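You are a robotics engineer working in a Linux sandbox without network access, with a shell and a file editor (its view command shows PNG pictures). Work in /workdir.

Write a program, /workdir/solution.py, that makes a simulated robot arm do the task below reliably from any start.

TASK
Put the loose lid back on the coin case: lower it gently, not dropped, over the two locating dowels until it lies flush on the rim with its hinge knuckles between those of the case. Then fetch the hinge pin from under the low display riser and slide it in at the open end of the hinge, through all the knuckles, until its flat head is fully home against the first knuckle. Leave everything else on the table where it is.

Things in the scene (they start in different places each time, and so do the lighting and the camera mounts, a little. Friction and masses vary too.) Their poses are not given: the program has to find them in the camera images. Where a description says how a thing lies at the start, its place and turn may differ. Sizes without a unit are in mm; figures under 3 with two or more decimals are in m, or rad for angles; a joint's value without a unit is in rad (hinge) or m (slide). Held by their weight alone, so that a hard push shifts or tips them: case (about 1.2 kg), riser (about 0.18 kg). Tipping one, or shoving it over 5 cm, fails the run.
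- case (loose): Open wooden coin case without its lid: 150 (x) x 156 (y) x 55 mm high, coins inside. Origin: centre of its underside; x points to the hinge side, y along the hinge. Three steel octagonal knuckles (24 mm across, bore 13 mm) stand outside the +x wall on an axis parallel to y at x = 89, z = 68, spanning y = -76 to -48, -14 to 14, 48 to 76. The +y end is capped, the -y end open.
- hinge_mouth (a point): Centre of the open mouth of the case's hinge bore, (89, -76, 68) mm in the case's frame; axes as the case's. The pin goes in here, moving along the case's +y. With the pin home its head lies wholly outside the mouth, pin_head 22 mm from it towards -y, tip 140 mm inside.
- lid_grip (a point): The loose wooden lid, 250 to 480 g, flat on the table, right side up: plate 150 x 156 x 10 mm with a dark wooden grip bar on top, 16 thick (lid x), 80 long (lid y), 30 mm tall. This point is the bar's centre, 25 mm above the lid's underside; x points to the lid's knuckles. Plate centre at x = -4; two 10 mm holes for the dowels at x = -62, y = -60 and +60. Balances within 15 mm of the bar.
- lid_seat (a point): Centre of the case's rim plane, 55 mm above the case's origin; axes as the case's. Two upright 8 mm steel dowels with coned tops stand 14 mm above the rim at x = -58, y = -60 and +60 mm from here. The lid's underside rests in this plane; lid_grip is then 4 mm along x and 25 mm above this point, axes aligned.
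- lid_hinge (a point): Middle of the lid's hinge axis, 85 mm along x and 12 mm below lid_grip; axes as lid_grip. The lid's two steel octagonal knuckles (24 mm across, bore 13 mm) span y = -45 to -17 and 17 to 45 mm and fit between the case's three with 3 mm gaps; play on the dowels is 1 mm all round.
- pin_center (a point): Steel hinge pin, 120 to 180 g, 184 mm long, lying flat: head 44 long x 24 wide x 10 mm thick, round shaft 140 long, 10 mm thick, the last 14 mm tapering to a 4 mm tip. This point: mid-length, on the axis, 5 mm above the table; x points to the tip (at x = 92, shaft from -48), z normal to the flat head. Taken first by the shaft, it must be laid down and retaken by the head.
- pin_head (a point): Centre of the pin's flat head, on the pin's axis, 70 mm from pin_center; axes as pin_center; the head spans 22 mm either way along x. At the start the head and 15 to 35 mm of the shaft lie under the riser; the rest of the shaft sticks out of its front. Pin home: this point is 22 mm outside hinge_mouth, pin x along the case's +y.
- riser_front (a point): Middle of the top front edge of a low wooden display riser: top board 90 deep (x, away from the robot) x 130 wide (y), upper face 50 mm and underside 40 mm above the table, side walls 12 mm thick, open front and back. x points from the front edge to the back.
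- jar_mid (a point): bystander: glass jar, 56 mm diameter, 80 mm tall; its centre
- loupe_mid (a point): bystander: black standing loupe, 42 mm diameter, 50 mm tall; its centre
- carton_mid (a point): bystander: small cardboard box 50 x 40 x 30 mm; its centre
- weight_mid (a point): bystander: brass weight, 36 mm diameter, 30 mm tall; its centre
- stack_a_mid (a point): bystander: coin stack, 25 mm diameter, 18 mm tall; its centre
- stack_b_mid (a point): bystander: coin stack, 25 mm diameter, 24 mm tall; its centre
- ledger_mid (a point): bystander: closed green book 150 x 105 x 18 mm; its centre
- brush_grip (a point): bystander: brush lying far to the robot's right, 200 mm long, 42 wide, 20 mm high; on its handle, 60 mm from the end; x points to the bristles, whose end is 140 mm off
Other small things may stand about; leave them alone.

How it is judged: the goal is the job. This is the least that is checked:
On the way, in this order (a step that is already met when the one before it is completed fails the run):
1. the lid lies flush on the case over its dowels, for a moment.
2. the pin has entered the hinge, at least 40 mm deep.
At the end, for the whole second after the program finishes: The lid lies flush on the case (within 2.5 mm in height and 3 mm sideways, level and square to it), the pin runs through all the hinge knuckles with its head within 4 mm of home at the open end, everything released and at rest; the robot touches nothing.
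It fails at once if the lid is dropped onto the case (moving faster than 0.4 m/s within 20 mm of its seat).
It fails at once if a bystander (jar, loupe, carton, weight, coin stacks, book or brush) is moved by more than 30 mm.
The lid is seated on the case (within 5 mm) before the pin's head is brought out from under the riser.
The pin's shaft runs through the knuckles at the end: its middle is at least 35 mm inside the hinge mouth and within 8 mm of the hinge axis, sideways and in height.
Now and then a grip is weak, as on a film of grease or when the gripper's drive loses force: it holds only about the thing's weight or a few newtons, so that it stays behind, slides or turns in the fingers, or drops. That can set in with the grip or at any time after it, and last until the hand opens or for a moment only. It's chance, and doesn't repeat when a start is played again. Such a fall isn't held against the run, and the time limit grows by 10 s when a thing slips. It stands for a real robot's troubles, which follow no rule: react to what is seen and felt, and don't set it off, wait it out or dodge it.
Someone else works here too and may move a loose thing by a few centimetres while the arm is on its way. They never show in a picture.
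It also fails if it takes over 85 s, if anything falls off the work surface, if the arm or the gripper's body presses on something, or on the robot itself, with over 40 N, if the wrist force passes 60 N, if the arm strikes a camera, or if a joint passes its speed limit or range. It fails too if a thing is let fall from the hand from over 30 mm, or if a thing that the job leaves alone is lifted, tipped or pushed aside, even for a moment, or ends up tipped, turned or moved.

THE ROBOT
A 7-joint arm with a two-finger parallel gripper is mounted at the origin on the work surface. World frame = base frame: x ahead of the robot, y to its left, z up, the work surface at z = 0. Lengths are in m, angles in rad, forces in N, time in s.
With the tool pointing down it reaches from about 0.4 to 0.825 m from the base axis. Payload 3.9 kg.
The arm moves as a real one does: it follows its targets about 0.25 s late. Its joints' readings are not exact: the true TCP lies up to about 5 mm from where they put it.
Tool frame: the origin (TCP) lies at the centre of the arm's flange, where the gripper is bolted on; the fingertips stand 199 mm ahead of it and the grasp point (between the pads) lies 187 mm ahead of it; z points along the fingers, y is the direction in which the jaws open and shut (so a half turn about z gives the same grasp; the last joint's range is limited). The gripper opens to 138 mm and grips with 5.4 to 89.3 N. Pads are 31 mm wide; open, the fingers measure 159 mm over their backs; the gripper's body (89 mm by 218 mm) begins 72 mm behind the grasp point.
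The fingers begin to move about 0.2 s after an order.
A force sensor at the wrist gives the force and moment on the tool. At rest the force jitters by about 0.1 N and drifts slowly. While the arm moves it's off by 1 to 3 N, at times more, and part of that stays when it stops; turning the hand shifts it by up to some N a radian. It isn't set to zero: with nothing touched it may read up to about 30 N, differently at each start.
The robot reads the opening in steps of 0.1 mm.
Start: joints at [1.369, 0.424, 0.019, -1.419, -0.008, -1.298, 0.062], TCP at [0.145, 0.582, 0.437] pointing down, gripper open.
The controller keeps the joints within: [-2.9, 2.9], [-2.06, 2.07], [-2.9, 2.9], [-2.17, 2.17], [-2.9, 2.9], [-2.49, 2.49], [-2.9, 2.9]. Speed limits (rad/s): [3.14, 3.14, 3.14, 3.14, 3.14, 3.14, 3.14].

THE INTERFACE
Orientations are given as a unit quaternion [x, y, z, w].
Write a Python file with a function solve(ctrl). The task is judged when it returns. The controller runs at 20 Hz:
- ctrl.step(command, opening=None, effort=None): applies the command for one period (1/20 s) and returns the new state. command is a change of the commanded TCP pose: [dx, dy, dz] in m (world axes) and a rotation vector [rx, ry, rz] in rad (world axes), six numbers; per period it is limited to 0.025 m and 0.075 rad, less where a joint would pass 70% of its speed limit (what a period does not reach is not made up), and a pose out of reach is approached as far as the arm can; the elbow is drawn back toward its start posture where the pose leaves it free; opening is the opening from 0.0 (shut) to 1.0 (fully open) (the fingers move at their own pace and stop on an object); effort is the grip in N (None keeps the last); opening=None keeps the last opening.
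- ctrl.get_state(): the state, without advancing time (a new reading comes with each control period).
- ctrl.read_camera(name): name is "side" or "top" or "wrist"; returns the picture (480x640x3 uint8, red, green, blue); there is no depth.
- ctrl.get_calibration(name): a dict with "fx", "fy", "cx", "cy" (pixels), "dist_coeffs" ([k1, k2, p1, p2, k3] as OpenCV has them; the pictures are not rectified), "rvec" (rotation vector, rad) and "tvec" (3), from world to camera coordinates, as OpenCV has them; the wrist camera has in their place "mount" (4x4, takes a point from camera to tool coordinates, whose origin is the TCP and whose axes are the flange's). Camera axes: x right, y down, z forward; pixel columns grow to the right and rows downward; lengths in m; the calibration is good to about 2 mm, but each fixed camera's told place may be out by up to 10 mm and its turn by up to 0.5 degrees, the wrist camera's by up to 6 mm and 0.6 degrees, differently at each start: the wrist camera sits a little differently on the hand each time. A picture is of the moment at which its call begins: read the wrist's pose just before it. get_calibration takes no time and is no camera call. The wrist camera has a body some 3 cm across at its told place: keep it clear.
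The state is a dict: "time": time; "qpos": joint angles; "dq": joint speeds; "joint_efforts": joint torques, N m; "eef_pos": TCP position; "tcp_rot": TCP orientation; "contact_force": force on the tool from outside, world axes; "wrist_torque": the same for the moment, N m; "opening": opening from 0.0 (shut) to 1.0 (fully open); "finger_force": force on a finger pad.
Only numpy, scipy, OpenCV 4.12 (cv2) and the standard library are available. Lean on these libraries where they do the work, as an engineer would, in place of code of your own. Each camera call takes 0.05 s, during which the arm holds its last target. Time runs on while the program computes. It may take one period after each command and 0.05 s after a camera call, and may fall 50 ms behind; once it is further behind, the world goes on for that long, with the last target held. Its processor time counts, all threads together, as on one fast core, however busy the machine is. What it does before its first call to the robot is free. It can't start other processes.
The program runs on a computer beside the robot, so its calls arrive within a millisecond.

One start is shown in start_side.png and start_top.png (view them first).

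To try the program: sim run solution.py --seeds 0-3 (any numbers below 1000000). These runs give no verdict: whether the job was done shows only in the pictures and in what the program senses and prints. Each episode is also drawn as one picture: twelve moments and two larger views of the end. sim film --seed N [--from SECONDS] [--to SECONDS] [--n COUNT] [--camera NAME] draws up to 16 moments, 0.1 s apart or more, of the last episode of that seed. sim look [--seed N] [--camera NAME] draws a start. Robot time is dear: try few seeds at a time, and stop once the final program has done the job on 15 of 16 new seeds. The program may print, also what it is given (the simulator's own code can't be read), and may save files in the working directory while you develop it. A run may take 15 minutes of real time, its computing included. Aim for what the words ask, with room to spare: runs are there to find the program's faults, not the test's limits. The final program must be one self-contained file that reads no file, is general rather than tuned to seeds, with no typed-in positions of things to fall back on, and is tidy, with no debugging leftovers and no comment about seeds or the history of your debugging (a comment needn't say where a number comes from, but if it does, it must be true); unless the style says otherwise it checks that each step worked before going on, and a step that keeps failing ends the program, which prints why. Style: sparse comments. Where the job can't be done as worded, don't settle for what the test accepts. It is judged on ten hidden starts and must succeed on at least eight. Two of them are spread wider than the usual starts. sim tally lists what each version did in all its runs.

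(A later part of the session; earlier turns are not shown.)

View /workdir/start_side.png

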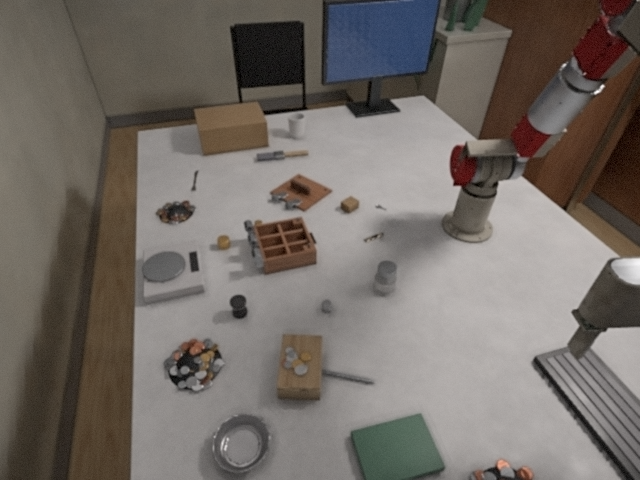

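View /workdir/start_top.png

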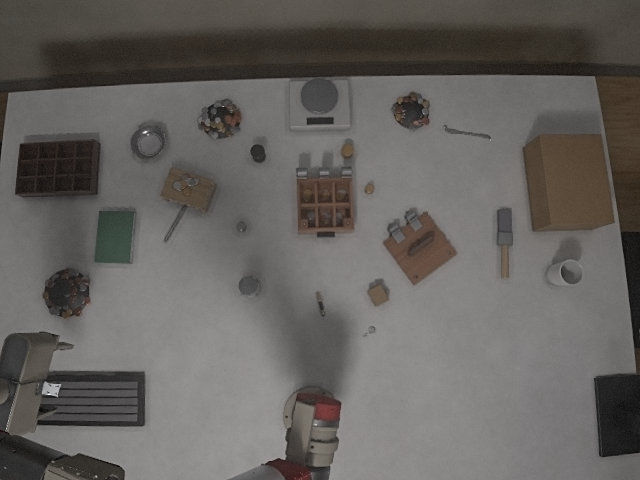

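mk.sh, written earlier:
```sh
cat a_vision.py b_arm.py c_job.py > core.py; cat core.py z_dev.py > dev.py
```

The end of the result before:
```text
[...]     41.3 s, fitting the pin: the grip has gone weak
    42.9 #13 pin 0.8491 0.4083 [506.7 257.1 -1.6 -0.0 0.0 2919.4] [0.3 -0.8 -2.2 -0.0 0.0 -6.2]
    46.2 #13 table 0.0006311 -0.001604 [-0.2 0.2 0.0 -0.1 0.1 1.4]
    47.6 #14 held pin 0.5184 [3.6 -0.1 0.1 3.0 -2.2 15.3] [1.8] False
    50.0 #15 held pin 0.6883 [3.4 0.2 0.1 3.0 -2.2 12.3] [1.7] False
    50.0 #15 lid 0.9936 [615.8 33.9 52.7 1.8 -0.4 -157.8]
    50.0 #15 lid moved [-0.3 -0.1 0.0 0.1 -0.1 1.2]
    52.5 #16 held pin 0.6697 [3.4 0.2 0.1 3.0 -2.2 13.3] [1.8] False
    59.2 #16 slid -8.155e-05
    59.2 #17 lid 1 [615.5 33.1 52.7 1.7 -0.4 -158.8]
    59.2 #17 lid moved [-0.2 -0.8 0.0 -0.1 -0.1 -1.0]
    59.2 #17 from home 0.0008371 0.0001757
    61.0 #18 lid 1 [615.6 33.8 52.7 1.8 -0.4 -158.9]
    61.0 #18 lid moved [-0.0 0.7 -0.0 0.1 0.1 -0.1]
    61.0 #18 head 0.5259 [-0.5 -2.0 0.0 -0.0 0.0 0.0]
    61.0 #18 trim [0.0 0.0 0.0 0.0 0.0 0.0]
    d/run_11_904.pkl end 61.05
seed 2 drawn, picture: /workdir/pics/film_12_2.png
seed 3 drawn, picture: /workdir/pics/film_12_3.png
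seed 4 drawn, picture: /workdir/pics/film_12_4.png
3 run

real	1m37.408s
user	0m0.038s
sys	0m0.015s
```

```bash
cd /workdir && cat a_vision.py
```

```bash
cd /workdir && cat b_arm.py && cat z_dev.py mk.sh
```

```bash
cd /workdir && cat c_job.py
```

```bash
cd /workdir && sim tally; ls pics | grep -v look_ ; ls d
```

```text
"""Seat the coin case's lid on its dowels, then fetch the hinge pin and slide it home."""
from collections import deque, namedtuple
from itertools import product

import cv2
import numpy as np
from scipy.optimize import least_squares
from scipy.spatial.transform import Rotation

MM = 1e-3
PERIOD = 0.05


class Setback(Exception):
    """A step went wrong in a way that another try may mend."""


class Failure(Exception):
    """The job cannot go on."""


# ---------------------------------------------------------------- geometry

def pose(x=0.0, y=0.0, z=0.0, tilt_x=0.0, tilt_y=0.0, yaw=0.0):
    T = np.eye(4)
    T[:3, :3] = (cv2.Rodrigues(np.array([tilt_x, tilt_y, 0.0]))[0]
                 @ cv2.Rodrigues(np.array([0.0, 0.0, yaw]))[0])
    T[:3, 3] = x, y, z
    return T


def wrap(angle):
    return (angle + np.pi) % (2 * np.pi) - np.pi


def coords(T):
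    """Inverse of pose(), with the yaw kept within half a turn of the radial direction."""
    axis = np.array([-T[1, 2], T[0, 2], 0.0])
    tilt = axis / np.sinc(np.arccos(np.clip(T[2, 2], -1, 1)) / np.pi)
    level = cv2.Rodrigues(-tilt)[0] @ T[:3, :3]
    azimuth = np.arctan2(T[1, 3], T[0, 3])
    return np.r_[T[:3, 3], tilt[:2], azimuth + wrap(np.arctan2(level[1, 0], level[0, 0]) - azimuth)]


def offset(A, B):
    """Coordinates of B in the frame of A."""
    d = coords(inv(A) @ B)
    d[5] = wrap(d[5])
    return d


def apply(T, points):
    return points @ T[:3, :3].T + T[:3, 3]


def box(xs, ys, zs):
    return np.array([(x, y, z) for x in xs for y in ys for z in zs]) * MM


inv = np.linalg.inv
norm = np.linalg.norm

# The hand frame lies between the fingertips, z towards the wrist, x towards the camera.
FLANGE_HAND = pose(z=199 * MM, tilt_x=np.pi)


# ---------------------------------------------------------------- models (mm)
# Case and lid: origin under the middle of the box or plate. Riser: on the table under its
# middle. Pin: on the table under the middle of its head.

def edge(a, b, z, normal):
    """Rows of (point, normal) along a level edge; the normal points down the contrast."""
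    length = norm(np.subtract(b, a))
    points = np.linspace(a, b, max(int(length / 3), 4) + 2)[1:-1]
    return np.c_[points * MM, np.full(len(points), z * MM), np.tile([*normal, 0], (len(points), 1))]


def block_edges(eye, x0, x1, y0, y1, top, bottom=None, sign=1, sides=range(4)):
    """Outline of a block seen from eye. A side that shows gives its foot, or nothing."""
    corners = [(x0, y0), (x1, y0), (x1, y1), (x0, y1)]
    rows = [np.empty((0, 6))]
    for i in sides:
        normal = np.array([(0, -1), (1, 0), (0, 1), (-1, 0)][i])
        shows = (eye[:2] / MM - corners[i]) @ normal > 8
        if not shows or bottom is not None:
            rows.append(edge(corners[i], corners[(i + 1) % 4], bottom if shows else top, sign * normal))
    return np.vstack(rows)


def case_edges(eye):
    rim = block_edges(eye, -75, 75, -78, 78, 55)
    x, y = rim[:, 0] / MM, abs(rim[:, 1]) / MM
    knuckles, clasp = (x > 74) & (abs(y - 31) > 14), (x < -74) & (y < 26)
    return rim[~knuckles & ~clasp]


def lid_edges(eye):
    plate = block_edges(eye, -75, 75, -78, 78, 10)
    x, y = plate[:, 0] / MM, abs(plate[:, 1]) / MM
    knuckles, clasp = (x > 74) & (abs(y - 31) < 20), (x < -74) & (y < 24)
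    straps = [block_edges(eye, 44.8, 70, y0, y0 + 28.4, 12.5, 12, -1, (0, 2, 3)) for y0 in (-45.2, 16.8)]
    return np.vstack([plate[~knuckles & ~clasp], *straps])


def riser_edges(eye):
    return block_edges(eye, -45, 45, -65, 65, 50)


def head_edges(eye):
    ends = block_edges(eye, -22, 22, -11, 11, 10, 0, sides=(1, 3))
    ends = ends[(ends[:, 0] < 0) | (abs(ends[:, 1]) > 6 * MM)]
    return np.vstack([block_edges(eye, -22, 22, -12, 12, 10, 0, sides=(0, 2)), ends, ends])


def pin_edges(eye):
    x = np.r_[25:148:3, 149:162]
    radius = np.interp(x, [148, 162], [4.8, 1.8]) * MM
    side = np.cross([1, 0, 0], [0, 0, 5 * MM] - eye)
    side /= norm(side)
    axis = np.c_[x * MM, 0 * x, 0 * x + 5 * MM]
    flanks = [np.c_[axis + s * radius[:, None] * side, np.tile(s * side, (len(x), 1))] for s in (1, -1)]
    return np.vstack([*flanks, edge((162, -1), (162, 1), 5, (1, 0)), head_edges(eye)])


# A sketch is a plan view: rectangles (x0, x1, y0, y1, redness, darkness), painted in order.
Thing = namedtuple("Thing", "name height edges steel sketch")
CASE = Thing("case", 55, case_edges, False, [
    (-75, 75, -78, 78, 1.0, 0.3), (-67, 67, -70, 70, 0.55, 0.7),
    (-4, 4, -70, 70, 0.9, 0.35), (-67, 67, -28, -20, 0.9, 0.35), (-67, 67, 20, 28, 0.9, 0.35),
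    (-67, -42, -70, -50, 1.0, 0.3), (-67, -42, 50, 70, 1.0, 0.3), (-85, -75, -22, 22, 0, 0.6),
    (75, 103, -77, -48, -0.15, 0.25), (75, 103, -14, 14, -0.15, 0.25), (75, 103, 48, 77, -0.15, 0.25)])
LID = Thing("lid", 10, lid_edges, False, [
    (-75, 75, -78, 78, 1.0, 0.3), (-4, 12, -42, 42, 0.5, 0.6),
    (45, 101, -45, -17, -0.15, 0.2), (45, 101, 17, 45, -0.15, 0.2)])
RISER = Thing("riser", 50, riser_edges, False, [(-45, 45, -65, 65, 1.0, 0.15), (-15, 30, -25, 25, 0.5, 0.1)])
PIN = Thing("pin", 5, pin_edges, True, [(-22, 22, -12, 12, 1), (22, 152, -5, 5, 1), (152, 161, -3, 3, 1)])
SHAFT = PIN._replace(sketch=[(85, 152, -5, 5, 1), (152, 161, -3, 3, 1)])
HEAD = PIN._replace(name="pin's head", edges=head_edges)

CASE_BLOCK = box((-87, 104), (-81, 81), (0, 70))
RISER_BLOCK = box((-47, 47), (-67, 67), (0, 50))


# ---------------------------------------------------------------- vision

Fit = namedtuple("Fit", "pose share points pixels normals")
ON_TABLE = np.array([0.05, 0.05, 1e-4, 1e-3, 1e-3, 0.5])
LEVEL = np.array([0.05, 0.05, 5e-3, 1.5e-3, 1.5e-3, 0.5])
ANY_WAY = np.array([0.05, 0.05, 0.02, 0.1, 0.1, 0.5])


class Camera:
    def __init__(self, ctrl, name):
        self.ctrl, self.name = ctrl, name
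        c = ctrl.get_calibration(name)
        self.K = np.array([[c["fx"], 0, c["cx"]], [0, c["fy"], c["cy"]], [0, 0, 1]])
        self.maps = cv2.initUndistortRectifyMap(self.K, np.asarray(c["dist_coeffs"]), None, self.K,
                                                (640, 480), cv2.CV_16SC2)
        if "mount" in c:
            self.mount = inv(FLANGE_HAND) @ np.asarray(c["mount"])
        else:
            T = pose(*np.ravel(c["tvec"]))
            T[:3, :3] = cv2.Rodrigues(np.asarray(c["rvec"], float))[0]
            self.mount = inv(T)

    def shoot(self, base=np.eye(4)):
        picture = cv2.remap(self.ctrl.read_camera(self.name), *self.maps, cv2.INTER_LINEAR)
        return View(picture, self.K, base, self.mount)


class View:
    """One rectified picture, taken by a camera at base @ mount."""

    def __init__(self, picture, K, base, mount):
        self.K, self.base, self.camera = K, base, base @ mount
        sample = picture[:380:8, ::8].reshape(-1, 3) + 1.0
        sample = sample[abs(np.log(sample[:, 0] / sample[:, 2])) < 0.22]
        table = np.median(sample[sample[:, 1] >= np.median(sample[:, 1])], axis=0)
        mix = np.array([[1, 0, -1], [1 / 3, 1 / 3, 1 / 3]]) / table
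        self.red, self.grey = cv2.split(cv2.transform(picture.astype(np.float32), mix))
        self.open = np.ones(picture.shape[:2], np.uint8)

    def project(self, points, camera=None):
        p = apply(inv(self.camera if camera is None else camera), points) @ self.K.T
        return p[:, :2] / p[:, 2:]

    def outline(self, points):
        return cv2.convexHull(self.project(points).round().astype(np.int32))

    def hide(self, points):
        cv2.fillConvexPoly(self.open, self.outline(points), 0)

    def erase(self, points):
        cv2.fillConvexPoly(self.red, self.outline(points), 0)
        cv2.fillConvexPoly(self.grey, self.outline(points), 1)

    def plan(self, image, centre, half, cell, z):
        """The image laid on a level plane; columns run along world x and rows along y."""
        n = np.round(np.multiply(half, (1, 1)) / cell).astype(int)
        grid = np.array([[cell, 0, centre[0] - n[0] * cell], [0, cell, centre[1] - n[1] * cell],
                         [0, 0, z], [0, 0, 1]])
        H = self.K @ inv(self.camera)[:3] @ grid
        return cv2.warpPerspective(image, H, tuple(2 * n + 1), flags=cv2.INTER_LINEAR | cv2.WARP_INVERSE_MAP)

    def unlike_table(self):
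        """0 where the picture looks like its wider surroundings, 1 where it clearly does not."""
        def local(image, scale):
            small = np.clip(image[::4, ::4] * scale + 64, 0, 255).astype(np.uint8)
            return (cv2.resize(cv2.medianBlur(small, 25).astype(np.float32), image.shape[::-1]) - 64) / scale
        ground = np.maximum(local(self.grey, 120), 0.2)
        contrast = cv2.magnitude((self.grey - ground) / 0.3, (self.red - local(self.red, 300)) / 0.08)
        return np.minimum(contrast / ground, 1)

    def clutter(self):
        """1 on coloured things and sharp edges, less on shadows, 0 on bare table."""
        grey = cv2.GaussianBlur(self.grey, (0, 0), 1) + 0.05
        slope = cv2.magnitude(*(cv2.Sobel(np.log(grey), -1, d, 1 - d, scale=1 / 8) for d in (0, 1)))
        level = np.maximum(slope / 0.09, abs(self.red) / grey / 0.12)
        return np.clip(1.4 * level - 0.4, 0, 1) ** 2

    def search(self, thing, centre, reach, yaws, z=0.0):
        """Coarse pose of the best match to the thing's sketch, and its correlation."""
        cell, margin = (2 * MM, 10) if thing.steel else (4 * MM, 14)
        rects = np.array(thing.sketch, float)
        low, high = rects[:, [0, 2]].min(0) - margin, rects[:, [1, 3]].max(0) + margin
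        middle = (low + high) / 2
        radius = int(norm(high - middle))
        drawing = np.zeros((2 * radius + 1, 2 * radius + 1, rects.shape[1] - 3), np.float32)
        for x0, x1, y0, y1, *look in [(low[0], high[0], low[1], high[1], *rects[0, 4:] * 0), *rects]:
            x0, x1, y0, y1 = (np.array([x0, x1, y0, y1]) - middle.repeat(2) + radius).astype(int)
            drawing[y0:y1 + 1, x0:x1 + 1] = *look, 1
        drawing = cv2.GaussianBlur(drawing, (0, 0), 0.6 * cell / MM)

        n = int(radius * MM / cell)
        channels = [self.unlike_table()] if thing.steel else [self.red / 0.4, 1 - self.grey]
        grid = centre, np.add(reach, n * cell), cell, z + thing.height * MM
        seen = self.plan(self.open, *grid).astype(np.float32)
        planes = cv2.merge([self.plan(cv2.GaussianBlur(c, (0, 0), 1), *grid) * seen for c in channels])
        planes = planes.reshape(*seen.shape, -1)
        moments = [seen, planes[..., 0], (planes ** 2).sum(2)]
        best = (-1.0, None)
        for yaw in yaws:
            M = cv2.getRotationMatrix2D((radius, radius), -np.degrees(yaw), MM / cell)
            M[:, 2] += n - radius
            turned = cv2.warpAffine(drawing, M, (2 * n + 1, 2 * n + 1))
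            look, window = turned[..., :-1].copy(), turned[..., -1].copy()
            count, total, power = (cv2.matchTemplate(m, window, cv2.TM_CCORR) for m in moments)
            own_total, own_power = (cv2.matchTemplate(seen, t, cv2.TM_CCORR)
                                    for t in (look[..., 0].copy(), (look ** 2).sum(2)))
            count = np.maximum(count, 1)
            cross = cv2.matchTemplate(planes, look, cv2.TM_CCORR) - total * own_total / count
            spread = (power - total ** 2 / count) * (own_power - own_total ** 2 / count)
            score = cross / np.sqrt(np.maximum(spread, 1)) * np.interp(count / window.sum(), [0, 0.3, 1], [0, 0.8, 1])
            _, peak, _, where = cv2.minMaxLoc(score)
            if peak > best[0]:
                x, y = centre[:2] + (np.array(where) - np.array(score.shape[::-1]) // 2) * cell
                best = peak, pose(x, y, z, yaw=yaw) @ pose(*-middle * MM)
        return best[1], best[0]

    def silhouette(self, thing, T):
        """The thing's edge points in its own frame, their pixels and their normals in the picture."""
        rows = thing.edges(apply(inv(T), self.camera[:3, 3]))
        points, outward = rows[:, :3], rows[:, 3:]
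        pixels = self.project(apply(T, points))
        along = self.project(apply(T, points + np.cross(outward, [0, 0, MM]))) - pixels
        normals = along[:, ::-1] * [1, -1] / norm(along, axis=1, keepdims=True)
        normals *= np.sign(((self.project(apply(T, points + outward * MM)) - pixels) * normals).sum(1))[:, None]
        return points, pixels, normals

    def find_edges(self, image, thing, T, span):
        """Strongest fall of the image within span pixels across each visible edge point."""
        points, pixels, normals = self.silhouette(thing, T)
        steps = np.arange(-span - 2, span + 2.1, 0.5)
        grid = (pixels[:, None] + normals[:, None] * steps[:, None]).astype(np.float32)
        clear = cv2.remap(self.open, grid, None, cv2.INTER_NEAREST)
        profile = cv2.remap(image, grid, None, cv2.INTER_CUBIC)
        slope = (profile[:, :-4] - profile[:, 4:]) * clear[:, :-4] * clear[:, 4:]
        k = slope[:, 1:-1].argmax(1) + 1
        before, peak, after = (slope[np.arange(len(k)), k + d] for d in (-1, 0, 1))
        shift = steps[k + 2] + 0.25 * (after - before) / np.maximum(2 * peak - before - after, 1e-9)
        middle = len(steps) // 2
        visible = clear[:, middle - 6:middle + 7].all(1)
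        found = visible & (peak > 0.03) & (peak >= np.maximum(before, after))
        return points[found], (pixels + normals * shift[:, None])[found], normals[found], visible.sum()

    def fit(self, thing, guess, freedom=ON_TABLE, spans=(16, 7, 3)):
        """Refine a wooden thing's pose on its edges; share is the part of them that then agree."""
        image = cv2.GaussianBlur(self.red, (0, 0), 0.8)
        x = np.zeros(6)
        for span in spans:
            points, pixels, normals, visible = self.find_edges(image, thing, guess @ pose(*x * freedom), span)
            if len(points) < 15:
                return Fit(guess, 0.0, points, pixels, normals)

            def misfit(v):
                return ((self.project(apply(guess @ pose(*v * freedom), points)) - pixels) * normals).sum(1)
            x = least_squares(lambda v: np.r_[misfit(v), v * span / 3], x, loss="cauchy", f_scale=span / 6,
                              x_scale="jac", ftol=1e-4, max_nfev=15).x
        good = abs(misfit(x)) < 1.2
        return Fit(guess @ pose(*x * freedom), good.sum() / visible, points[good], pixels[good], normals[good])

    def refit(self, thing, guess, freedom):
        """Fit the thing where it is expected, or else wherever it has gone nearby."""
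        fit = self.fit(thing, guess, freedom)
        if fit.share < 0.85:
            yaws = coords(guess)[5] + np.arange(-0.6, 0.61, 0.15)
            found, _ = self.search(thing, guess[:2, 3], 0.07, yaws, guess[2, 3])
            fit = max(fit, self.fit(thing, found, freedom), key=lambda f: f.share)
        return fit

    def align(self, thing, guess, *scans):
        """Try each scan's displacements in turn and keep the pose whose whole outline lies best on edges.

        Highlights on steel give stronger edges than its outline does, so strength saturates."""
        image = cv2.GaussianBlur(cv2.merge([self.grey, 3 * self.red]), (0, 0), 0.7)
        for moves in scans:
            points, _, normals = self.silhouette(thing, guess)
            poses = guess @ moves
            world = np.swapaxes(poses[:, :3] @ np.c_[points, np.ones(len(points))].T, 1, 2)
            pixels = self.project(world.reshape(-1, 3)).reshape(len(poses), -1, 2)
            outer, inner = (cv2.remap(image, (pixels + s * normals).astype(np.float32), None, cv2.INTER_LINEAR)
                            for s in (1, -1))
            rise = outer - inner
            strength = np.maximum(rise.sum(2), 0.6 * norm(rise, axis=2))
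            visible = cv2.remap(self.open, pixels.astype(np.float32), None, cv2.INTER_NEAREST).mean(0) > 0.5
            score = (strength / (strength + 0.12) * visible).sum(1) / max(visible.sum(), 20)
            guess = poses[score.argmax()]
        return guess, score.max()


def slides(reach, step):
    return np.array([pose(x) for x in np.arange(-reach, reach + step / 2, step)])


def sways(reach, step):
    """Sideways shifts of the pin's head and of its tip."""
    ys = np.arange(-reach, reach + step / 2, step)
    return np.array([pose(y=head, yaw=(tip - head) / 0.162) for head in ys for tip in ys])


LYING_SCANS = sways(7 * MM, 0.7 * MM), slides(14 * MM, 0.4 * MM), sways(1 * MM, 0.2 * MM), slides(3 * MM, 0.2 * MM)
HELD_SCANS = sways(4 * MM, 0.4 * MM), slides(9 * MM, 0.2 * MM), sways(0.8 * MM, 0.08 * MM)
```

```text


# ---------------------------------------------------------------- arm

FAST, BRISK, TURN_RATE = 0.40, 0.15, 1.3
FULL_OPENING = 138 * MM
FIRM, EASY, LIGHT = 80.0, 25.0, 5.4
MAX_HEADING = 2.6  # of the hand from the radial direction; the last joint ends soon after
START = pose(0.145, 0.582, 0.437, yaw=1.327) @ pose(tilt_x=np.pi)


def heading_margin(T):
    return MAX_HEADING - abs(wrap(np.arctan2(T[1, 0], T[0, 0]) - np.arctan2(T[1, 3], T[0, 3])))


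class Arm:
    """Cartesian control of the hand frame; a goal is the six coords() of a pose."""

    def __init__(self, ctrl):
        self.ctrl = ctrl
        self.state = ctrl.get_state()
        self.sent = self.hand @ inv(FLANGE_HAND)
        if abs(offset(START, self.sent)).max() < 0.02:  # the first reading is a little off the first target
            self.sent = START.copy()
        self.goal = coords(self.sent @ FLANGE_HAND)
        self.trim = np.zeros(6)
        self.wrenches = deque([self.wrench], maxlen=4)
        self.jaws = {}
        self.effort = FIRM
        self.held = None  # the gap, while something is gripped
        self.weak_steps = 0
        self.faltered = False  # the finger force has dipped since the grip began

    @property
    def hand(self):
        T = pose(*self.state["eef_pos"])
        T[:3, :3] = Rotation.from_quat(self.state["tcp_rot"]).as_matrix()
        return T @ FLANGE_HAND

    @property
    def gap(self):
        return self.state["opening"] * FULL_OPENING

    @property
    def wrench(self):
        return np.r_[self.state["contact_force"], self.state["wrist_torque"]]

    @property
    def mean_wrench(self):
        return np.mean(self.wrenches, axis=0)

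    def step(self, goal):
        self.goal = goal
        flange = pose(*goal + self.trim) @ inv(FLANGE_HAND)
        shift = flange[:3, 3] - self.sent[:3, 3]
        turn = Rotation.from_matrix(flange[:3, :3] @ self.sent[:3, :3].T).as_rotvec()
        share = 1 / max(1, norm(shift) / 0.021, norm(turn) / 0.068)
        self.sent[:3, 3] += share * shift
        self.sent[:3, :3] = Rotation.from_rotvec(share * turn).as_matrix() @ self.sent[:3, :3]
        self.state = self.ctrl.step(share * np.r_[shift, turn], **self.jaws)
        self.jaws = {}
        self.wrenches.append(self.wrench)

        weak = bool(self.held) and self.state["finger_force"] < 0.8 * self.effort
        self.weak_steps = self.weak_steps + 1 if weak else 0
        self.faltered |= weak
        if self.held and self.gap < self.held - 3 * MM:
            self.held = None
            raise Setback("the load has left the fingers")

    def wait(self, steps):
        for _ in range(steps):
            self.step(self.goal)

    def halt(self, back=(0, 0, 0)):
        """Take back the motion still under way and stay where the hand is now."""
        self.goal = coords(self.hand) + np.r_[back, 0, 0, 0]
        self.wait(6)

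    def move(self, *targets, speed=FAST, limit=18.0, ramp=13, rest=4, heed_grip=True):
        """Go through the targets with rounded corners; stop on a bump or a failing grip.

        The default ramp, in periods, is about as long as one swing of the arm on its base joint."""
        path = [self.goal]
        for target in targets:
            end = coords(target)
            way = end - path[-1]
            steps = int(max(norm(way[:3]) / speed, norm(way[3:]) / TURN_RATE) / PERIOD) + 1
            path.extend(np.linspace(path[-1], end, steps + 1)[1:])
        padded = np.pad(path, ((ramp - 2, ramp - 1 + rest), (0, 0)), mode="edge")
        unloaded = self.mean_wrench
        for goal in np.lib.stride_tricks.sliding_window_view(padded, ramp, axis=0).mean(-1):
            self.step(goal)
            push = (self.wrench - unloaded)[:3]
            if norm(push) > limit:
                self.halt(3 * MM * np.r_[push[:2], abs(push[2])] / norm(push))
                raise Setback(f"the hand met {norm(push):.0f} N on its way")
            if heed_grip and self.weak_steps > 2:
                raise Setback("the grip has gone weak")

    def steady(self, tolerance, sink=0.0):
        """Wait until the hand has stopped swaying sideways, sinking slowly by up to sink meanwhile.

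        The joints stick for a while after a stop or a reversal; an error that outlasts that is trimmed away."""
        floor = self.goal[2] - sink
        errors = deque(maxlen=14)
        for _ in range(50):
            self.step(np.r_[self.goal[:2], max(self.goal[2] - 0.012 * PERIOD, floor), self.goal[3:]])
            error = self.goal - coords(self.hand)
            errors.append(np.r_[error[:2], error[2] * (sink == 0), error[3:5], wrap(error[5])])
            sizes = np.array(errors) * [1, 1, 0.5, 0.1, 0.1, 0.1]
            if len(errors) >= 5 and norm(sizes[-5:], axis=1).max() < tolerance:
                return
            if len(errors) == errors.maxlen and norm(sizes.mean(0)) > max(8 * norm(sizes.std(0)), 1.5 * MM):
                self.trim += np.mean(errors, axis=0)
                errors.clear()

    def touch_down(self, *legs, threshold=3.0):
        """Follow slow (position, speed) legs until something pushes up. Returns the hand's height there."""
        unloaded = self.mean_wrench
        for end, speed in legs:
            steps = int(norm(end - self.goal[:3]) / speed / PERIOD) + 1
            for position in np.linspace(self.goal[:3], end, steps + 1)[1:]:
                self.step(np.r_[position, self.goal[3:]])
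                if self.wrench[2] - unloaded[2] > threshold:
                    self.goal[2] = self.hand[2, 3]
                    return self.goal[2]
        return None

    def set_jaws(self, gap, effort=FIRM):
        self.effort = effort
        self.jaws = {"opening": min(gap / FULL_OPENING, 1.0), "effort": effort}

    def grip(self, width):
        """Close on a thing of that width. Returns the hand's pose as the pads met it."""
        self.set_jaws(0)
        gaps, met = [], self.hand
        while len(gaps) < 9 or (gaps[-3] - gaps[-1] > 0.15 * MM and len(gaps) < 30):
            still_open = self.gap > width + 0.5 * MM
            self.wait(1)
            gaps.append(self.gap)
            met = self.hand if still_open else met
        if abs(self.gap - width) > 2.5 * MM:
            self.release(width + 16 * MM)
            raise Setback(f"the fingers closed to {gaps[-1] / MM:.1f} mm instead of {width / MM:.0f}")
        self.held, self.faltered = self.gap, False
        return met

    def release(self, gap):
        self.held = None
        self.set_jaws(gap)
        self.wait(6)

import pickle, time, traceback, os
_solve = solve
class Rec:
    def __init__(s, c): s.c=c; s.steps=[]; s.pics=[]; s.cal={n:c.get_calibration(n) for n in ('top','side','wrist')}; s.logs=[]; s.t=0
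    def get_state(s): return s.c.get_state()
    def get_calibration(s,n): return s.c.get_calibration(n)
    def step(s,cmd,**k):
        st=s.c.step(cmd,**k); s.steps.append((st,np.array(cmd),k)); s.t=st['time']; return st
    def read_camera(s,n):
        st=s.c.get_state(); im=s.c.read_camera(n); s.pics.append((n,st,im)); return im
def _f(a):
    if isinstance(a,np.ndarray): return '['+' '.join('%.1f'%(v*1e3) for v in a)+']'
    if isinstance(a,float): return '%.4g'%a
    if isinstance(a,tuple): return ' '.join(map(_f,a))
    return str(a)
def solve(ctrl):
    global log
    r=Rec(ctrl)
    def log(*a):
        r.logs.append((r.t,len(r.pics)-1,a))
        if a[0]!='push': print('%.1f #%d'%(r.t,len(r.pics)-1),*map(_f,a))
    try: _solve(r)
    except Exception: print(traceback.format_exc())
    finally:
        name='d/run_%d.pkl'%(len(os.listdir('d')))
        while os.path.exists(name): name=name[:-4]+'x.pkl'
        name=name[:-4]+'_%d.pkl'%(r.cal['top']['fx']*1000%1000)
        print(name,'end',r.t)
        pickle.dump(dict(steps=r.steps,pics=r.pics,cal=r.cal,logs=r.logs),open(name,'wb'))
cat a_vision.py b_arm.py c_job.py > core.py; cat core.py z_dev.py > dev.py
```

```text


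# ---------------------------------------------------------------- room around the pin

class Ground:
    """Hazard maps of the table around a lying pin: 0 is bare, 1 clutter, 3 the riser."""

    CELL, HALF = 2 * MM, 0.3
    PIN_RIM = np.vstack([box((-22, 0, 22), (-12, 12), [0]), box(range(32, 163, 13), (-5, 5), [0])])
    SHAFT_FINGERS = box((-16, 0, 16), (-26, -13, 13, 26), [0])
    HEAD_FINGERS = box((-22, -4, 14, 26), (-33, -16, 16, 33), [0])

    def __init__(self, view, pin, riser, case):
        self.pin, self.centre = pin, (pin @ pose(0.1))[:2, 3]
        self.bar = np.c_[apply(case, box([4], (-40, 0, 40), [0])), np.ones(3)].T
        level = np.where(view.open, view.clutter(), 0.15).astype(np.float32)
        for known in (apply(pin, box((-29, 29), (-20, 20), (0, 10))), apply(pin, box((22, 172), (-13, 13), (0, 10))),
                      apply(riser, box((-52, 52), (-70, 70), (0, 50)))):
            cv2.fillConvexPoly(level, view.outline(known), 0)
        ground = view.plan(level + 1, self.centre, self.HALF, self.CELL, pin[2, 3] + 5 * MM) - 1
        ground[ground < -0.01] = 0.15

        def hazard(*spans):
            image = ground.copy()
            for block in [apply(case, CASE_BLOCK), *(apply(riser, box((-45, 45), ys, [0])) for ys in spans)]:
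                cv2.fillConvexPoly(image, cv2.convexHull(self.cells(block)), 3)
            return cv2.GaussianBlur(cv2.dilate(image, np.ones((5, 5))), (0, 0), 3.5)
        self.low, self.tall = hazard((53, 65), (-65, -53)), hazard((-65, 65))

    def cells(self, points):
        cells = np.round((points[..., :2] - self.centre + self.HALF) / self.CELL)
        return np.clip(cells, 0, 2 * self.HALF / self.CELL - 1).astype(np.int32)

    def worst(self, image, poses, points):
        cells = self.cells(np.swapaxes(poses @ np.c_[points, np.ones(len(points))].T, -1, -2))
        return image[cells[..., 1], cells[..., 0]].max(-1)

    def hand_hazard(self, hands, fingers):
        """Of the fingers on the table, and of the gripper's body, which is lower than the lid's bar."""
        bar = abs(inv(hands) @ self.bar)
        struck = ((bar[..., 0, :] < 58 * MM) & (bar[..., 1, :] < 118 * MM)).any(-1)
        out_of_reach = abs(norm(hands[..., :2, 3], axis=-1) - 0.62) > 0.197
        return self.worst(self.tall, hands, fingers) + 3 * struck + 3 * out_of_reach

    def head_hazard(self, pin):
        """Of taking the pin by its head and lifting it, were it to lie so."""
        return (max(self.hand_hazard(pin, self.HEAD_FINGERS), self.worst(self.tall, pin, self.PIN_RIM))
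                + 3 * (heading_margin(pin) < 0))

    def plan_draw(self):
        """Where to grip the shaft, and the pin's poses on a low path to a place with room at its head."""
        along = min(np.arange(45, 121, 5) * MM,
                    key=lambda x: self.hand_hazard(self.pin @ pose(x), self.SHAFT_FINGERS) + 4 * x)
        phase = np.linspace(0, 1, 11)[1:]
        best_cost, best_path = np.inf, None
        for pull, side, turn in sorted(product(np.arange(0, 131, 10) * MM, np.arange(-45, 46, 15) * MM,
                                               np.arange(-1.05, 1.06, 0.15)), key=self.effort):
            cost = self.effort((pull, side, turn))
            if cost > best_cost:
                break
            end = self.pin @ pose(pull, side, yaw=turn)
            hazard = self.head_hazard(end)
            if hazard > 1.05 or heading_margin(end) < 0.08:
                continue
            for power in (1, 0.4, 2.5):
                path = np.array([self.pin @ pose(pull * s, side * s, yaw=turn * s ** power) for s in phase])
                total = (cost + 6 * hazard + self.worst(self.low, path, self.PIN_RIM).sum()
                         + self.hand_hazard(path @ pose(along), self.SHAFT_FINGERS).sum())
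                if total < best_cost:
                    best_cost, best_path = total, path
                    info = pull, side, turn, power, hazard
        if best_path is None:
            raise Setback("there is no room to draw the pin out")
        log("draw", along, best_cost, info)
        return along, best_path

    @staticmethod
    def effort(move):
        return np.abs(move) @ [2, 8, 0.8]


# ---------------------------------------------------------------- the job

TRAVEL = 0.125  # fingertips above the jar and the seated lid's bar
SEAT = pose(z=55 * MM)
PIN_HOME = pose(89.3 * MM, -98 * MM, 63 * MM, yaw=np.pi / 2)
SHAFT_LENGTH = 140 * MM
QUARTER = np.pi / 2


def raised(T, height):
    return pose(z=height) @ T


def upright(T, z):
    return pose(T[0, 3], T[1, 3], z, yaw=coords(T)[5])


def shifted(A, B):
    """How far B lies from A, a turn counted at 80 mm from the middle."""
    d = offset(A, B)
    return norm(d[:3]) + 0.08 * norm(d[3:])


def log(*a):
    pass


class Job:
    def __init__(self, ctrl):
        self.arm = Arm(ctrl)
        self.top, self.wrist = Camera(ctrl, "top"), Camera(ctrl, "wrist")
        self.case = self.lid = self.lid_start = self.riser = self.pin = None
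        self.table = 0.0  # its height as the camera sees it
        self.felt_table = None  # and as the fingertips last met it
        self.head_is_free = self.pin_in_hinge = False

    def run(self):
        self.survey()
        self.attempt("calibrating the wrist camera", self.calibrate)
        self.attempt("seating the lid", self.seat_lid)
        self.attempt("fitting the pin", self.fit_pin, 5)
        log("trim", self.arm.trim)

    def attempt(self, what, action, tries=4):
        for _ in range(tries):
            try:
                return action()
            except Setback as setback:
                print(f"{self.arm.state['time']:.1f} s, {what}: {setback}")
        raise Failure(f"{what} went wrong {tries} times")

    # ------------------------------------------------------------ looking

    def look(self):
        arm = self.arm
        arm.state = arm.ctrl.get_state()
        view = self.wrist.shoot(arm.hand)
        view.open[378:] = 0
        half = arm.gap / 2 / MM
        for side in (-1, 1):
            view.hide(apply(view.base, box((-18, 17), (side * (half - 1), side * (half + 14)), (-3, 100))))
        return view

    def locate(self, view, thing, guess, freedom=LEVEL):
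        fit = view.refit(thing, guess, freedom)
        log(thing.name, fit.share, coords(fit.pose))
        if fit.share < 0.6:
            raise Setback(f"the {thing.name} is not to be seen where expected")
        return fit

    def travel(self, target, height=TRAVEL, **options):
        """Rise clear of everything, cross over and come down to the target."""
        here = pose(*self.arm.goal)
        clear = [raised(T, height - T[2, 3]) for T in (here, target) if T[2, 3] < height - 0.01]
        self.arm.move(*clear, target, **options)

    def over(self, T, heading, height):
        """Hand pose that puts the wrist camera above T, with T well inside its picture."""
        return pose(T[0, 3], T[1, 3], height, yaw=heading) @ pose(-40 * MM, -self.wrist.mount[1, 3])

    def survey(self):
        view = self.top.shoot()
        found = []
        for thing, turn in ((LID, 180), (CASE, 60), (RISER, 60)):
            T, _ = view.search(thing, np.array([0.58, 0]), (0.27, 0.58), np.radians(np.arange(-turn, turn + 1, 12)))
            fit = view.fit(thing, T, spans=(5, 3))
            log(thing.name, fit.share, coords(fit.pose))
            if fit.share < 0.5:
                raise Failure(f"the top camera does not show the {thing.name}")
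            view.erase(apply(fit.pose, box((-80, 80), (-82, 82), (0, thing.height))))
            found.append(fit.pose)
        self.lid, self.case, self.riser = found
        self.pin = self.riser @ pose(2 * MM, yaw=np.pi)

    def calibrate(self):
        """Correct the wrist camera's mount from views of the case at several headings."""
        shots = []
        for turn, height in ((QUARTER, 0.21), (0.25, 0.15), (-1.1, 0.20)):
            self.travel(self.over(self.case, coords(self.case)[5] + turn, height))
            view = self.look()
            fit = self.locate(view, CASE, self.case)
            shots.append((view, fit))
            self.case = upright(fit.pose, 0)

        mount_doubt = np.array([3, 3, 3, 5, 5, 5]) * MM
        case_doubt = np.array([100, 100, 2.5, 4, 4, 500]) * MM

        def misfit(v):
            mount, case = self.wrist.mount @ pose(*v[:6] * mount_doubt), self.case @ pose(*v[6:] * case_doubt)
            return np.concatenate([((view.project(apply(case, fit.points), view.base @ mount) - fit.pixels)
                                    * fit.normals).sum(1) for view, fit in shots])
        v = least_squares(lambda v: np.r_[misfit(v), v], np.zeros(12), method="lm").x
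        log("calibration", misfit(v).std(), v[:6] * mount_doubt, v[6:] * case_doubt)
        if misfit(v).std() > 0.7 or abs(v).max() > 4:
            raise Setback("the views of the case disagree")
        self.wrist.mount = self.wrist.mount @ pose(*v[:6] * mount_doubt)
        self.case = self.case @ pose(*v[6:] * case_doubt)
        self.table = self.case[2, 3]

    # ------------------------------------------------------------ the lid

    def seat_lid(self):
        self.find_lid()
        if not self.lid_is_seated():
            self.carry_lid()
            self.find_lid()
            if not self.lid_is_seated():
                raise Setback("the lid does not lie flush")
        self.case = upright(self.lid, self.table)

    def carry_lid(self):
        held = self.take_lid()
        if self.lid_start is None:
            self.lid_start = self.lid
        try:
            self.place_lid(held)
        except Setback:
            if self.arm.held:
                self.put_lid_back(held)
            else:
                self.lid = upright(self.arm.hand @ held, self.table)
            raise

    def lid_is_seated(self):
        """Level at the rim's height it must be on the dowels, even if the case has been nudged."""
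        d = offset(self.case @ SEAT, self.lid)
        return norm(d[:2]) < 0.06 and abs(d[2]) < 2 * MM and norm(d[3:5]) < 0.035 and abs(d[5]) < 0.5

    def bar_grasp(self):
        """The hand's pose on the lid, whichever way round needs the least turning."""
        def turning(grasp):
            pick, place = self.lid @ grasp, self.case @ grasp
            yaws = [self.arm.goal[5], coords(pick)[5], coords(place)[5]]
            return abs(np.diff(yaws)).sum() + 100 * (heading_margin(pick) < 0.15)
        return min((pose(4 * MM, 0, 18 * MM, yaw=yaw) for yaw in (QUARTER, -QUARTER)), key=turning)

    def find_lid(self):
        self.arm.set_jaws(FULL_OPENING)
        heading = coords(self.lid @ self.bar_grasp())[5]
        self.travel(self.over(self.lid, heading, max(self.lid[2, 3] + 0.09, TRAVEL)))
        fit = self.look().refit(LID, self.lid, ANY_WAY)
        if fit.share < 0.85:
            self.travel(self.over(self.lid, heading, 0.24))
            view = self.look()
            for z in (0, 0.03, 0.06):
                found, _ = view.search(LID, self.lid[:2, 3], 0.14, np.radians(np.arange(0, 360, 12)), self.table + z)
                fit = max(fit, view.fit(LID, found, ANY_WAY, (16, 12, 7, 3)), key=lambda f: f.share)
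                if fit.share > 0.85:
                    break
        log("lid", fit.share, coords(fit.pose), offset(self.case @ SEAT, fit.pose))
        if fit.share < 0.55:
            raise Setback("the lid is not to be seen")
        self.lid = fit.pose

    def take_lid(self):
        """Grip the bar. Returns the lid's pose in the hand."""
        arm = self.arm
        grasp = self.bar_grasp()
        for _ in range(4):
            if norm(coords(self.lid)[3:5]) < 0.03:
                self.lid = upright(self.lid, self.lid[2, 3])
            above = self.lid @ pose(z=34 * MM) @ grasp
            arm.set_jaws(60 * MM)
            if abs(arm.goal[5] - coords(above)[5]) > 0.5 or norm(arm.goal[:2] - above[:2, 3]) > 0.07:
                self.travel(above)
            else:
                arm.move(above, speed=0.25)
            planned, self.lid = self.lid, self.locate(self.look(), LID, self.lid, LEVEL).pose
            if shifted(planned, self.lid) < 8 * MM:
                break
        else:
            raise Setback("the lid does not keep still")
        arm.set_jaws(36 * MM)
        arm.move(self.lid @ grasp, speed=0.07, limit=8, ramp=6, rest=2)
        return inv(arm.grip(16 * MM)) @ self.lid

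    def held_lid(self, view, held):
        fit = view.fit(LID, view.base @ held, ANY_WAY)
        d = offset(view.base @ held, fit.pose)
        if fit.share < 0.55 or norm(d[:3]) > 6 * MM or norm(d[3:]) > 0.05:
            raise Setback("the lid has slipped in the fingers")
        if norm(d[3:5]) < 0.02:
            fit = view.fit(LID, view.base @ held, LEVEL, (7, 3))
        log("held lid", fit.share, d, offset(view.base, fit.pose @ pose(4 * MM)))
        return inv(view.base) @ fit.pose

    def place_lid(self, held):
        arm = self.arm
        carry = 0.135
        for _ in range(3):
            arm.move(upright(arm.hand @ held, self.table + carry) @ inv(held), speed=0.25, ramp=8, rest=2)
            held = self.held_lid(self.look(), held)
            for _ in range(4):
                arm.move(raised(self.case, carry) @ inv(held) @ pose(-55 * MM), speed=0.3)
                view = self.look()
                held = self.held_lid(view, held)
                view.hide(apply(view.base @ held, box((-77, 77), (-80, 80), (0, 10))))
                for y in (-47, 15):
                    view.hide(apply(view.base @ held, box((70, 104), (y, y + 32), (0, 27))))
                planned, self.case = self.case, self.locate(view, CASE, self.case, ON_TABLE).pose
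                if shifted(planned, self.case) < 8 * MM:
                    break
            if self.lower_lid(self.case @ SEAT @ inv(held)):
                return
        raise Setback("the lid does not go down onto the rim")

    def lower_lid(self, seat):
        """Lower the hand to the seat, and let go if that is where the lid meets the case."""
        arm = self.arm
        arm.move(raised(seat, 44 * MM), speed=0.1, rest=0)
        arm.steady(0.9 * MM, 16 * MM)
        log("settled", offset(seat, arm.hand))
        # The knuckles' brackets stand proud of the rim, so the lid is drawn back against its dowels.
        x, z = self.case[:3, 0] * MM, np.array([0, 0, MM])
        contact = arm.touch_down((seat[:3, 3] + 11 * z - 0.7 * x, 0.018), (seat[:3, 3] + 3 * z - 1.8 * x, 0.014),
                                 (seat[:3, 3] - 5 * z - 1.8 * x, 0.008), threshold=4)
        log("contact", contact and contact - seat[2, 3], offset(seat, arm.hand))
        if contact is None or contact > seat[2, 3] + 2 * MM:
            return False
        arm.release(50 * MM)
        self.lid = self.case @ SEAT
        arm.move(raised(seat, 30 * MM), speed=0.2, ramp=4, rest=0, limit=25)
        return True

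    def put_lid_back(self, held):
        """Set a badly held lid down on the table where it was first taken."""
        arm = self.arm
        self.lid = self.lid_start
        place = self.lid @ inv(held)
        self.travel(raised(place, 55 * MM), 0.16, speed=0.2, heed_grip=False)
        arm.touch_down((raised(place, -5 * MM)[:3, 3], 0.018))
        arm.held = None
        arm.set_jaws(0, LIGHT)
        arm.wait(6)
        arm.touch_down((np.r_[arm.goal[:2], min(arm.goal[2], place[2, 3] + 8 * MM)], 0.025), threshold=8)
        arm.release(45 * MM)

    # ------------------------------------------------------------ the pin on the table

    def fit_pin(self):
        if self.pin_in_hinge:
            self.insert_pin(self.retake_head())
        else:
            held = self.fetch_pin()
            try:
                held = self.bring_pin(held)
                self.insert_pin(held)
            except Setback:
                if not self.pin_in_hinge:
                    self.put_pin_back(held)
                raise
        gap = self.head_gap()
        if gap > 2 * MM:
            raise Setback(f"the pin's head is {gap / MM:.0f} mm short of home")

    def fetch_pin(self):
        """Get the pin gripped by its head. Returns its pose in the hand."""
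        if not self.head_is_free:
            above = self.pin @ pose(0.12, yaw=np.pi)
            if heading_margin(above) < heading_margin(self.pin) - 1:
                above = self.pin @ pose(0.07)
            ground = self.find_pin(upright(above, 0.25))
            if ground.head_hazard(self.pin) > 0.5:
                self.draw_pin(*ground.plan_draw())
        self.head_is_free = False
        for _ in range(3):
            planned = self.pin
            if self.find_pin(upright(self.pin @ pose(45 * MM), TRAVEL)).head_hazard(self.pin) > 1.3:
                raise Setback("the pin's head is not free to be taken")
            if shifted(planned, self.pin) < 20 * MM:
                break
        self.reach_to_table(self.pin @ pose(-2 * MM), 44 * MM)
        hand = self.arm.grip(24 * MM)
        self.pin = upright(hand @ pose(offset(hand, self.pin)[0]), self.felt_table)
        return inv(hand) @ self.pin

    def find_pin(self, viewpoint):
        """Look for the pin from there, first where it is expected. Returns the ground around it."""
        arm = self.arm
        if arm.goal[2] < 0.08:
            arm.move(upright(pose(*arm.goal), 0.11), speed=0.3, ramp=6, rest=0)
        arm.set_jaws(FULL_OPENING)
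        self.travel(viewpoint, min(TRAVEL, viewpoint[2, 3] + 0.02))
        view = self.look()
        view.hide(apply(self.case, CASE_BLOCK))
        x, y = offset(view.base, self.riser)[:2]
        if 0 < x < 0.15 and abs(y) < 0.15:
            riser = view.refit(RISER, self.riser, LEVEL)
            log("riser", riser.share, coords(riser.pose))
            if riser.share > 0.7:
                self.riser = riser.pose
        view.hide(apply(self.riser, RISER_BLOCK))
        middle = (self.pin @ pose(70 * MM))[:2, 3]
        for reach, turn in ((0.09, 0.36), (0.19, np.pi)):
            yaws = coords(self.pin)[5] + np.arange(-turn, turn + 0.01, 0.06)
            matches = [view.search(part, middle, reach, yaws, self.table) for part in (PIN, SHAFT)]
            pin, score, likeness = max(((*view.align(PIN, found, *LYING_SCANS), likeness) for found, likeness in matches),
                                       key=lambda match: match[1] + match[2] / 2)
            log("pin", likeness, score, coords(pin), offset(self.pin, pin))
            if likeness > 0.55 and score > 0.33:
                self.pin = pin
                return Ground(view, pin, self.riser, self.case)
        raise Setback("the pin is not to be seen")

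    def reach_to_table(self, T, gap):
        """Put the fingers astride T, feel for the table and stop just above it."""
        arm = self.arm
        floor, doubt = (self.table, 7 * MM) if self.felt_table is None else (self.felt_table, 4 * MM)
        arm.set_jaws(gap)
        arm.move(upright(T, 0.088), upright(T, floor + 21 * MM), speed=BRISK, limit=8, rest=0)
        arm.steady(2.5 * MM, 7 * MM)
        contact = arm.touch_down((np.r_[T[:2, 3], floor + doubt], 0.022), (np.r_[T[:2, 3], floor - 2 * doubt], 0.009))
        log("table", contact, self.table, offset(upright(T, contact or 0), arm.hand))
        if contact is None or contact > floor + doubt:
            arm.halt((0, 0, 3 * MM))
            raise Setback("the fingertips do not reach the table beside the pin")
        self.felt_table = contact
        arm.goal[2] = contact + 3.5 * MM  # more than is wanted, to get the joints unstuck
        arm.wait(3)
        arm.goal[2] = contact + 1 * MM

    def draw_pin(self, along, path):
        """Take the pin by its shaft, lead it along the path just off the table and lay it down."""
        arm = self.arm
        planned, grasp = self.pin, pose(along, yaw=np.pi)
        self.find_pin(upright(planned @ grasp, 0.105))
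        if shifted(planned, self.pin) > 15 * MM:
            raise Setback("the pin has been moved")
        self.reach_to_table(self.pin @ grasp, 30 * MM)
        arm.grip(10 * MM)
        z = arm.goal[2]
        try:
            arm.move(upright(planned @ grasp, z + 8 * MM), *(upright(T @ grasp, z + 8 * MM) for T in path),
                     speed=0.12, limit=14, ramp=8, rest=0)
            arm.move(upright(pose(*arm.goal), z + 1.5 * MM), speed=0.025, ramp=3, rest=3)
            self.pin = path[-1]
        finally:
            arm.release(26 * MM)

    def put_pin_back(self, held):
        """Lay a badly held pin where it was taken: on an arc about its tip's place, whatever its droop."""
        arm = self.arm
        if not arm.held:
            self.pin = upright(arm.hand @ held, self.table)
            return
        place = self.pin @ inv(held)
        arc = [place @ pose(0.162 * (1 - np.cos(a)), 0, 0.162 * np.sin(a)) for a in np.arange(1.2, 0.15, -0.1)]
        try:
            if norm(arm.goal[:2] - place[:2, 3]) > 0.02:
                self.travel(arc[0], 0.2, speed=0.3, rest=0, heed_grip=False)
                arm.move(*arc, speed=BRISK, rest=0, heed_grip=False)
            arm.move(raised(place, 12 * MM), speed=0.08, ramp=5, rest=0, heed_grip=False)
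            arm.move(raised(place, 1 * MM), speed=0.02, limit=12, ramp=3, heed_grip=False)
            self.head_is_free = True
        finally:
            if not arm.held:
                self.pin = upright(arm.hand @ held, self.table)
            arm.release(44 * MM)

    # ------------------------------------------------------------ the pin in the hand and in the hinge

    def held_pin(self, view, held, before=None):
        """The pin's pose in the hand. The camera sits to one side, so a droop shows as a swing to the right."""
        pin, score = view.align(PIN, view.base @ held, *HELD_SCANS)
        seen = inv(view.base) @ pin
        swing = (seen @ pose(0.12))[1, 3]
        log("held pin", score, offset(np.eye(4), seen), np.array([swing]), self.arm.faltered)
        if (self.arm.faltered or score < 0.38 or abs(swing) > 2.2 * MM
                or before is not None and abs(swing - (before @ pose(0.12))[1, 3]) > 0.5 * MM):
            raise Setback("the pin has slipped in the fingers")
        return seen

    def locate_hinge(self, view):
        """The closed case shows only its lid, so follow that."""
        lid = self.locate(view, LID, self.lid, ON_TABLE).pose
        log("lid moved", offset(self.lid, lid))
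        self.case, self.lid = upright(lid, self.table), lid

    def pin_home(self):
        return upright(self.case @ PIN_HOME, self.felt_table + PIN_HOME[2, 3])

    def bring_pin(self, held):
        """Carry the pin over the case for a last look at it, then onto the hinge's axis."""
        arm = self.arm
        arm.move(raised(pose(*arm.goal), 50 * MM), speed=0.12, ramp=6, rest=3)
        seen = self.held_pin(self.look(), held)
        for _ in range(3):
            planned = self.lid
            self.travel(upright(self.lid @ pose(45 * MM, -60 * MM, yaw=QUARTER), 0.155), 0.14, speed=0.3)
            view = self.look()
            seen = self.held_pin(view, held, seen)
            view.hide(apply(view.base @ held, box((-24, 165), (-8, 8), (0, 10))))
            self.locate_hinge(view)
            if shifted(planned, self.lid) < 10 * MM:
                break
        start = self.pin_home() @ pose(-SHAFT_LENGTH - 26 * MM) @ inv(seen)
        arm.move(raised(start, 0.06), start, speed=0.2)
        arm.steady(1.5 * MM)
        last = self.held_pin(self.look(), held, seen)
        return seen @ pose(*offset(seen, last) / 2)

    def slide_pin(self, line, held):
        """Push the pin along the line until it is home or stopped, yielding to loads from the side."""
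        arm = self.arm
        x = offset(line, pose(*arm.goal) @ held)[0]
        unloaded, speed, ending = arm.mean_wrench, 0.005, False
        while x < 2.5 * MM:
            x += speed * PERIOD
            arm.step(coords(line @ pose(x) @ inv(held)))
            depth = SHAFT_LENGTH + offset(line, arm.hand @ held)[0]
            if depth < -7 * MM or (depth > SHAFT_LENGTH - 4 * MM and not ending):
                unloaded, ending = arm.mean_wrench, depth > 0
            force, moment = (arm.mean_wrench - unloaded).reshape(2, 3) @ line[:3, :3]
            log("push", offset(self.pin_home(), arm.hand @ held), force, moment)
            if depth < 0 and arm.faltered:
                arm.halt()
                break
            limit = 0.8 if depth < 25 * MM or ending else 1.6
            if (-force[0] > limit and moment[1] > 0.1) or norm(force) > 10:
                if ending:
                    arm.wait(3)
                else:
                    arm.halt(-line[:3, 0] * MM)
                break
            # The moment gives the sideways force with less noise than the force reading does.
            side = np.array([moment[0] / FLANGE_HAND[2, 3], force[2]])
            slack = np.array([0.25, 0.7])
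            line = line @ pose(0, *np.clip(1.5 * (side - np.clip(side, -slack, slack)), -3, 3) * MM * PERIOD)
            wanted = 0.022 if depth < 20 * MM else 0.04 if x < -8 * MM else 0.007
            speed += np.clip(wanted - speed, -0.012, 0.004)
        else:
            arm.wait(3)
        return line

    def insert_pin(self, held):
        arm = self.arm
        line = self.pin_home()
        try:
            for _ in range(3):
                line = self.slide_pin(line, held)
                x = offset(line, arm.hand @ held)[0]
                log("slid", x)
                astray = x < -SHAFT_LENGTH + 25 * MM
                if x > -40 * MM:
                    self.locate_hinge(self.look())
                    x, aside = offset(self.pin_home(), arm.hand @ held)[:2]
                    log("from home", x, aside)
                    astray = abs(aside) > 4 * MM
                if astray:
                    self.pin_in_hinge = False
                    arm.move(line @ pose(-SHAFT_LENGTH - 15 * MM) @ inv(held), speed=0.07, heed_grip=False)
                    raise Setback("the pin does not enter the hinge")
                if x > -1.5 * MM:
                    break
                line = pose(*arm.goal) @ held @ pose(-x)
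                arm.set_jaws(0, EASY)  # lets a wedged pin turn in the fingers
        except Setback:
            if not arm.held:
                self.pin_in_hinge = offset(line, arm.hand @ held)[0] > -SHAFT_LENGTH + 25 * MM
                arm.release(34 * MM)
            raise
        self.pin_in_hinge = True
        arm.release(34 * MM)

    def head_gap(self):
        """How far the head of the pin in the hinge is from home, seen from above."""
        arm = self.arm
        arm.move(upright(pose(*arm.goal), 0.11), speed=0.3, ramp=6, rest=0)
        arm.set_jaws(FULL_OPENING)
        arm.move(upright(self.lid @ pose(55 * MM, -105 * MM, yaw=QUARTER), 0.19))
        view = self.look()
        self.locate_hinge(view)
        home = self.case @ PIN_HOME
        places = np.array([pose(x, y) for x in np.arange(-120, 2.1, 0.5) * MM for y in np.arange(-4, 4.1, 1) * MM])
        head, score = view.align(HEAD, home, places)
        log("head", score, offset(home, head))
        if score < 0.3:
            self.pin_in_hinge, self.pin = False, upright(home @ pose(-0.1), self.table)
            raise Setback("the pin is not in the hinge")
        self.pin = head
        return -offset(home, head)[0]

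    def retake_head(self):
        """Grip the head of a pin that is part of the way in. Returns the pin's pose in the hand."""
        arm = self.arm
        gap = self.head_gap()
        # Overhanging, the pin hangs in the bore's play with its head low.
        sag = 3 * MM / max(SHAFT_LENGTH - gap - 10 * MM, 28 * MM) if gap > 25 * MM else 0
        x, y = offset(self.pin_home(), self.pin)[:2]
        pin = self.pin_home() @ pose(22 * MM, y, -1.5 * MM, tilt_y=-sag) @ pose(x - 22 * MM)
        grasp = pin @ pose(-4 * MM)
        arm.set_jaws(40 * MM)
        arm.move(raised(grasp, 0.06), raised(grasp, 0.016), speed=BRISK, limit=8, rest=2)
        arm.steady(2 * MM)
        arm.move(grasp, speed=0.025, limit=5)
        held = inv(arm.grip(24 * MM)) @ pin
        arm.set_jaws(0, EASY)
        arm.move(self.pin_home() @ pose(x) @ inv(held), speed=0.02, limit=10)
        return held


def solve(ctrl):
    try:
        Job(ctrl).run()
    except Failure as failure:
        print(f"Stopped: {failure}.")
```

```text
version 1, p0.py: 1 runs, on seeds 0; peak wrist force 1 N, highest fall 0 mm, largest shift of a thing to be left alone 0 mm
version 2, p1.py: 1 runs, on seeds 0; peak wrist force 19 N, highest fall 0 mm, largest shift of a thing to be left alone 0 mm
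version 3, dev.py: 1 runs, on seeds 0; peak wrist force 14 N, highest fall 0 mm, largest shift of a thing to be left alone 0 mm
version 4, dev.py: 1 runs, on seeds 0; peak wrist force 15 N, highest fall 29 mm, largest shift of a thing to be left alone 0 mm
version 5, dev.py: 2 runs, on seeds 0-1; peak wrist force 10 N, highest fall 0 mm, largest shift of a thing to be left alone 0 mm
version 6, dev.py: 3 runs, on seeds 2-4; peak wrist force 35 N, highest fall 0 mm, largest shift of a thing to be left alone 0 mm
version 7, dev.py: 3 runs, on seeds 2-4; peak wrist force 13 N, highest fall 1 mm, largest shift of a thing to be left alone 0 mm
The program as it stands hasn't run.
film_12_2.png
film_12_3.png
film_12_4.png
film_2_0.png
film_3_0.png
film_4_0.png
film_6_0.png
film_6_1.png
film_9_2.png
film_9_3.png
film_9_4.png
part_0_0.png
p1.pkl
run_10_904.pkl
run_11_904.pkl
run_2_904.pkl
run_3_904.pkl
run_4_904.pkl
run_5_904.pkl
run_6_904.pkl
run_7_904.pkl
run_8_904.pkl
run_9_904.pkl
start_1799216990263.pkl
```

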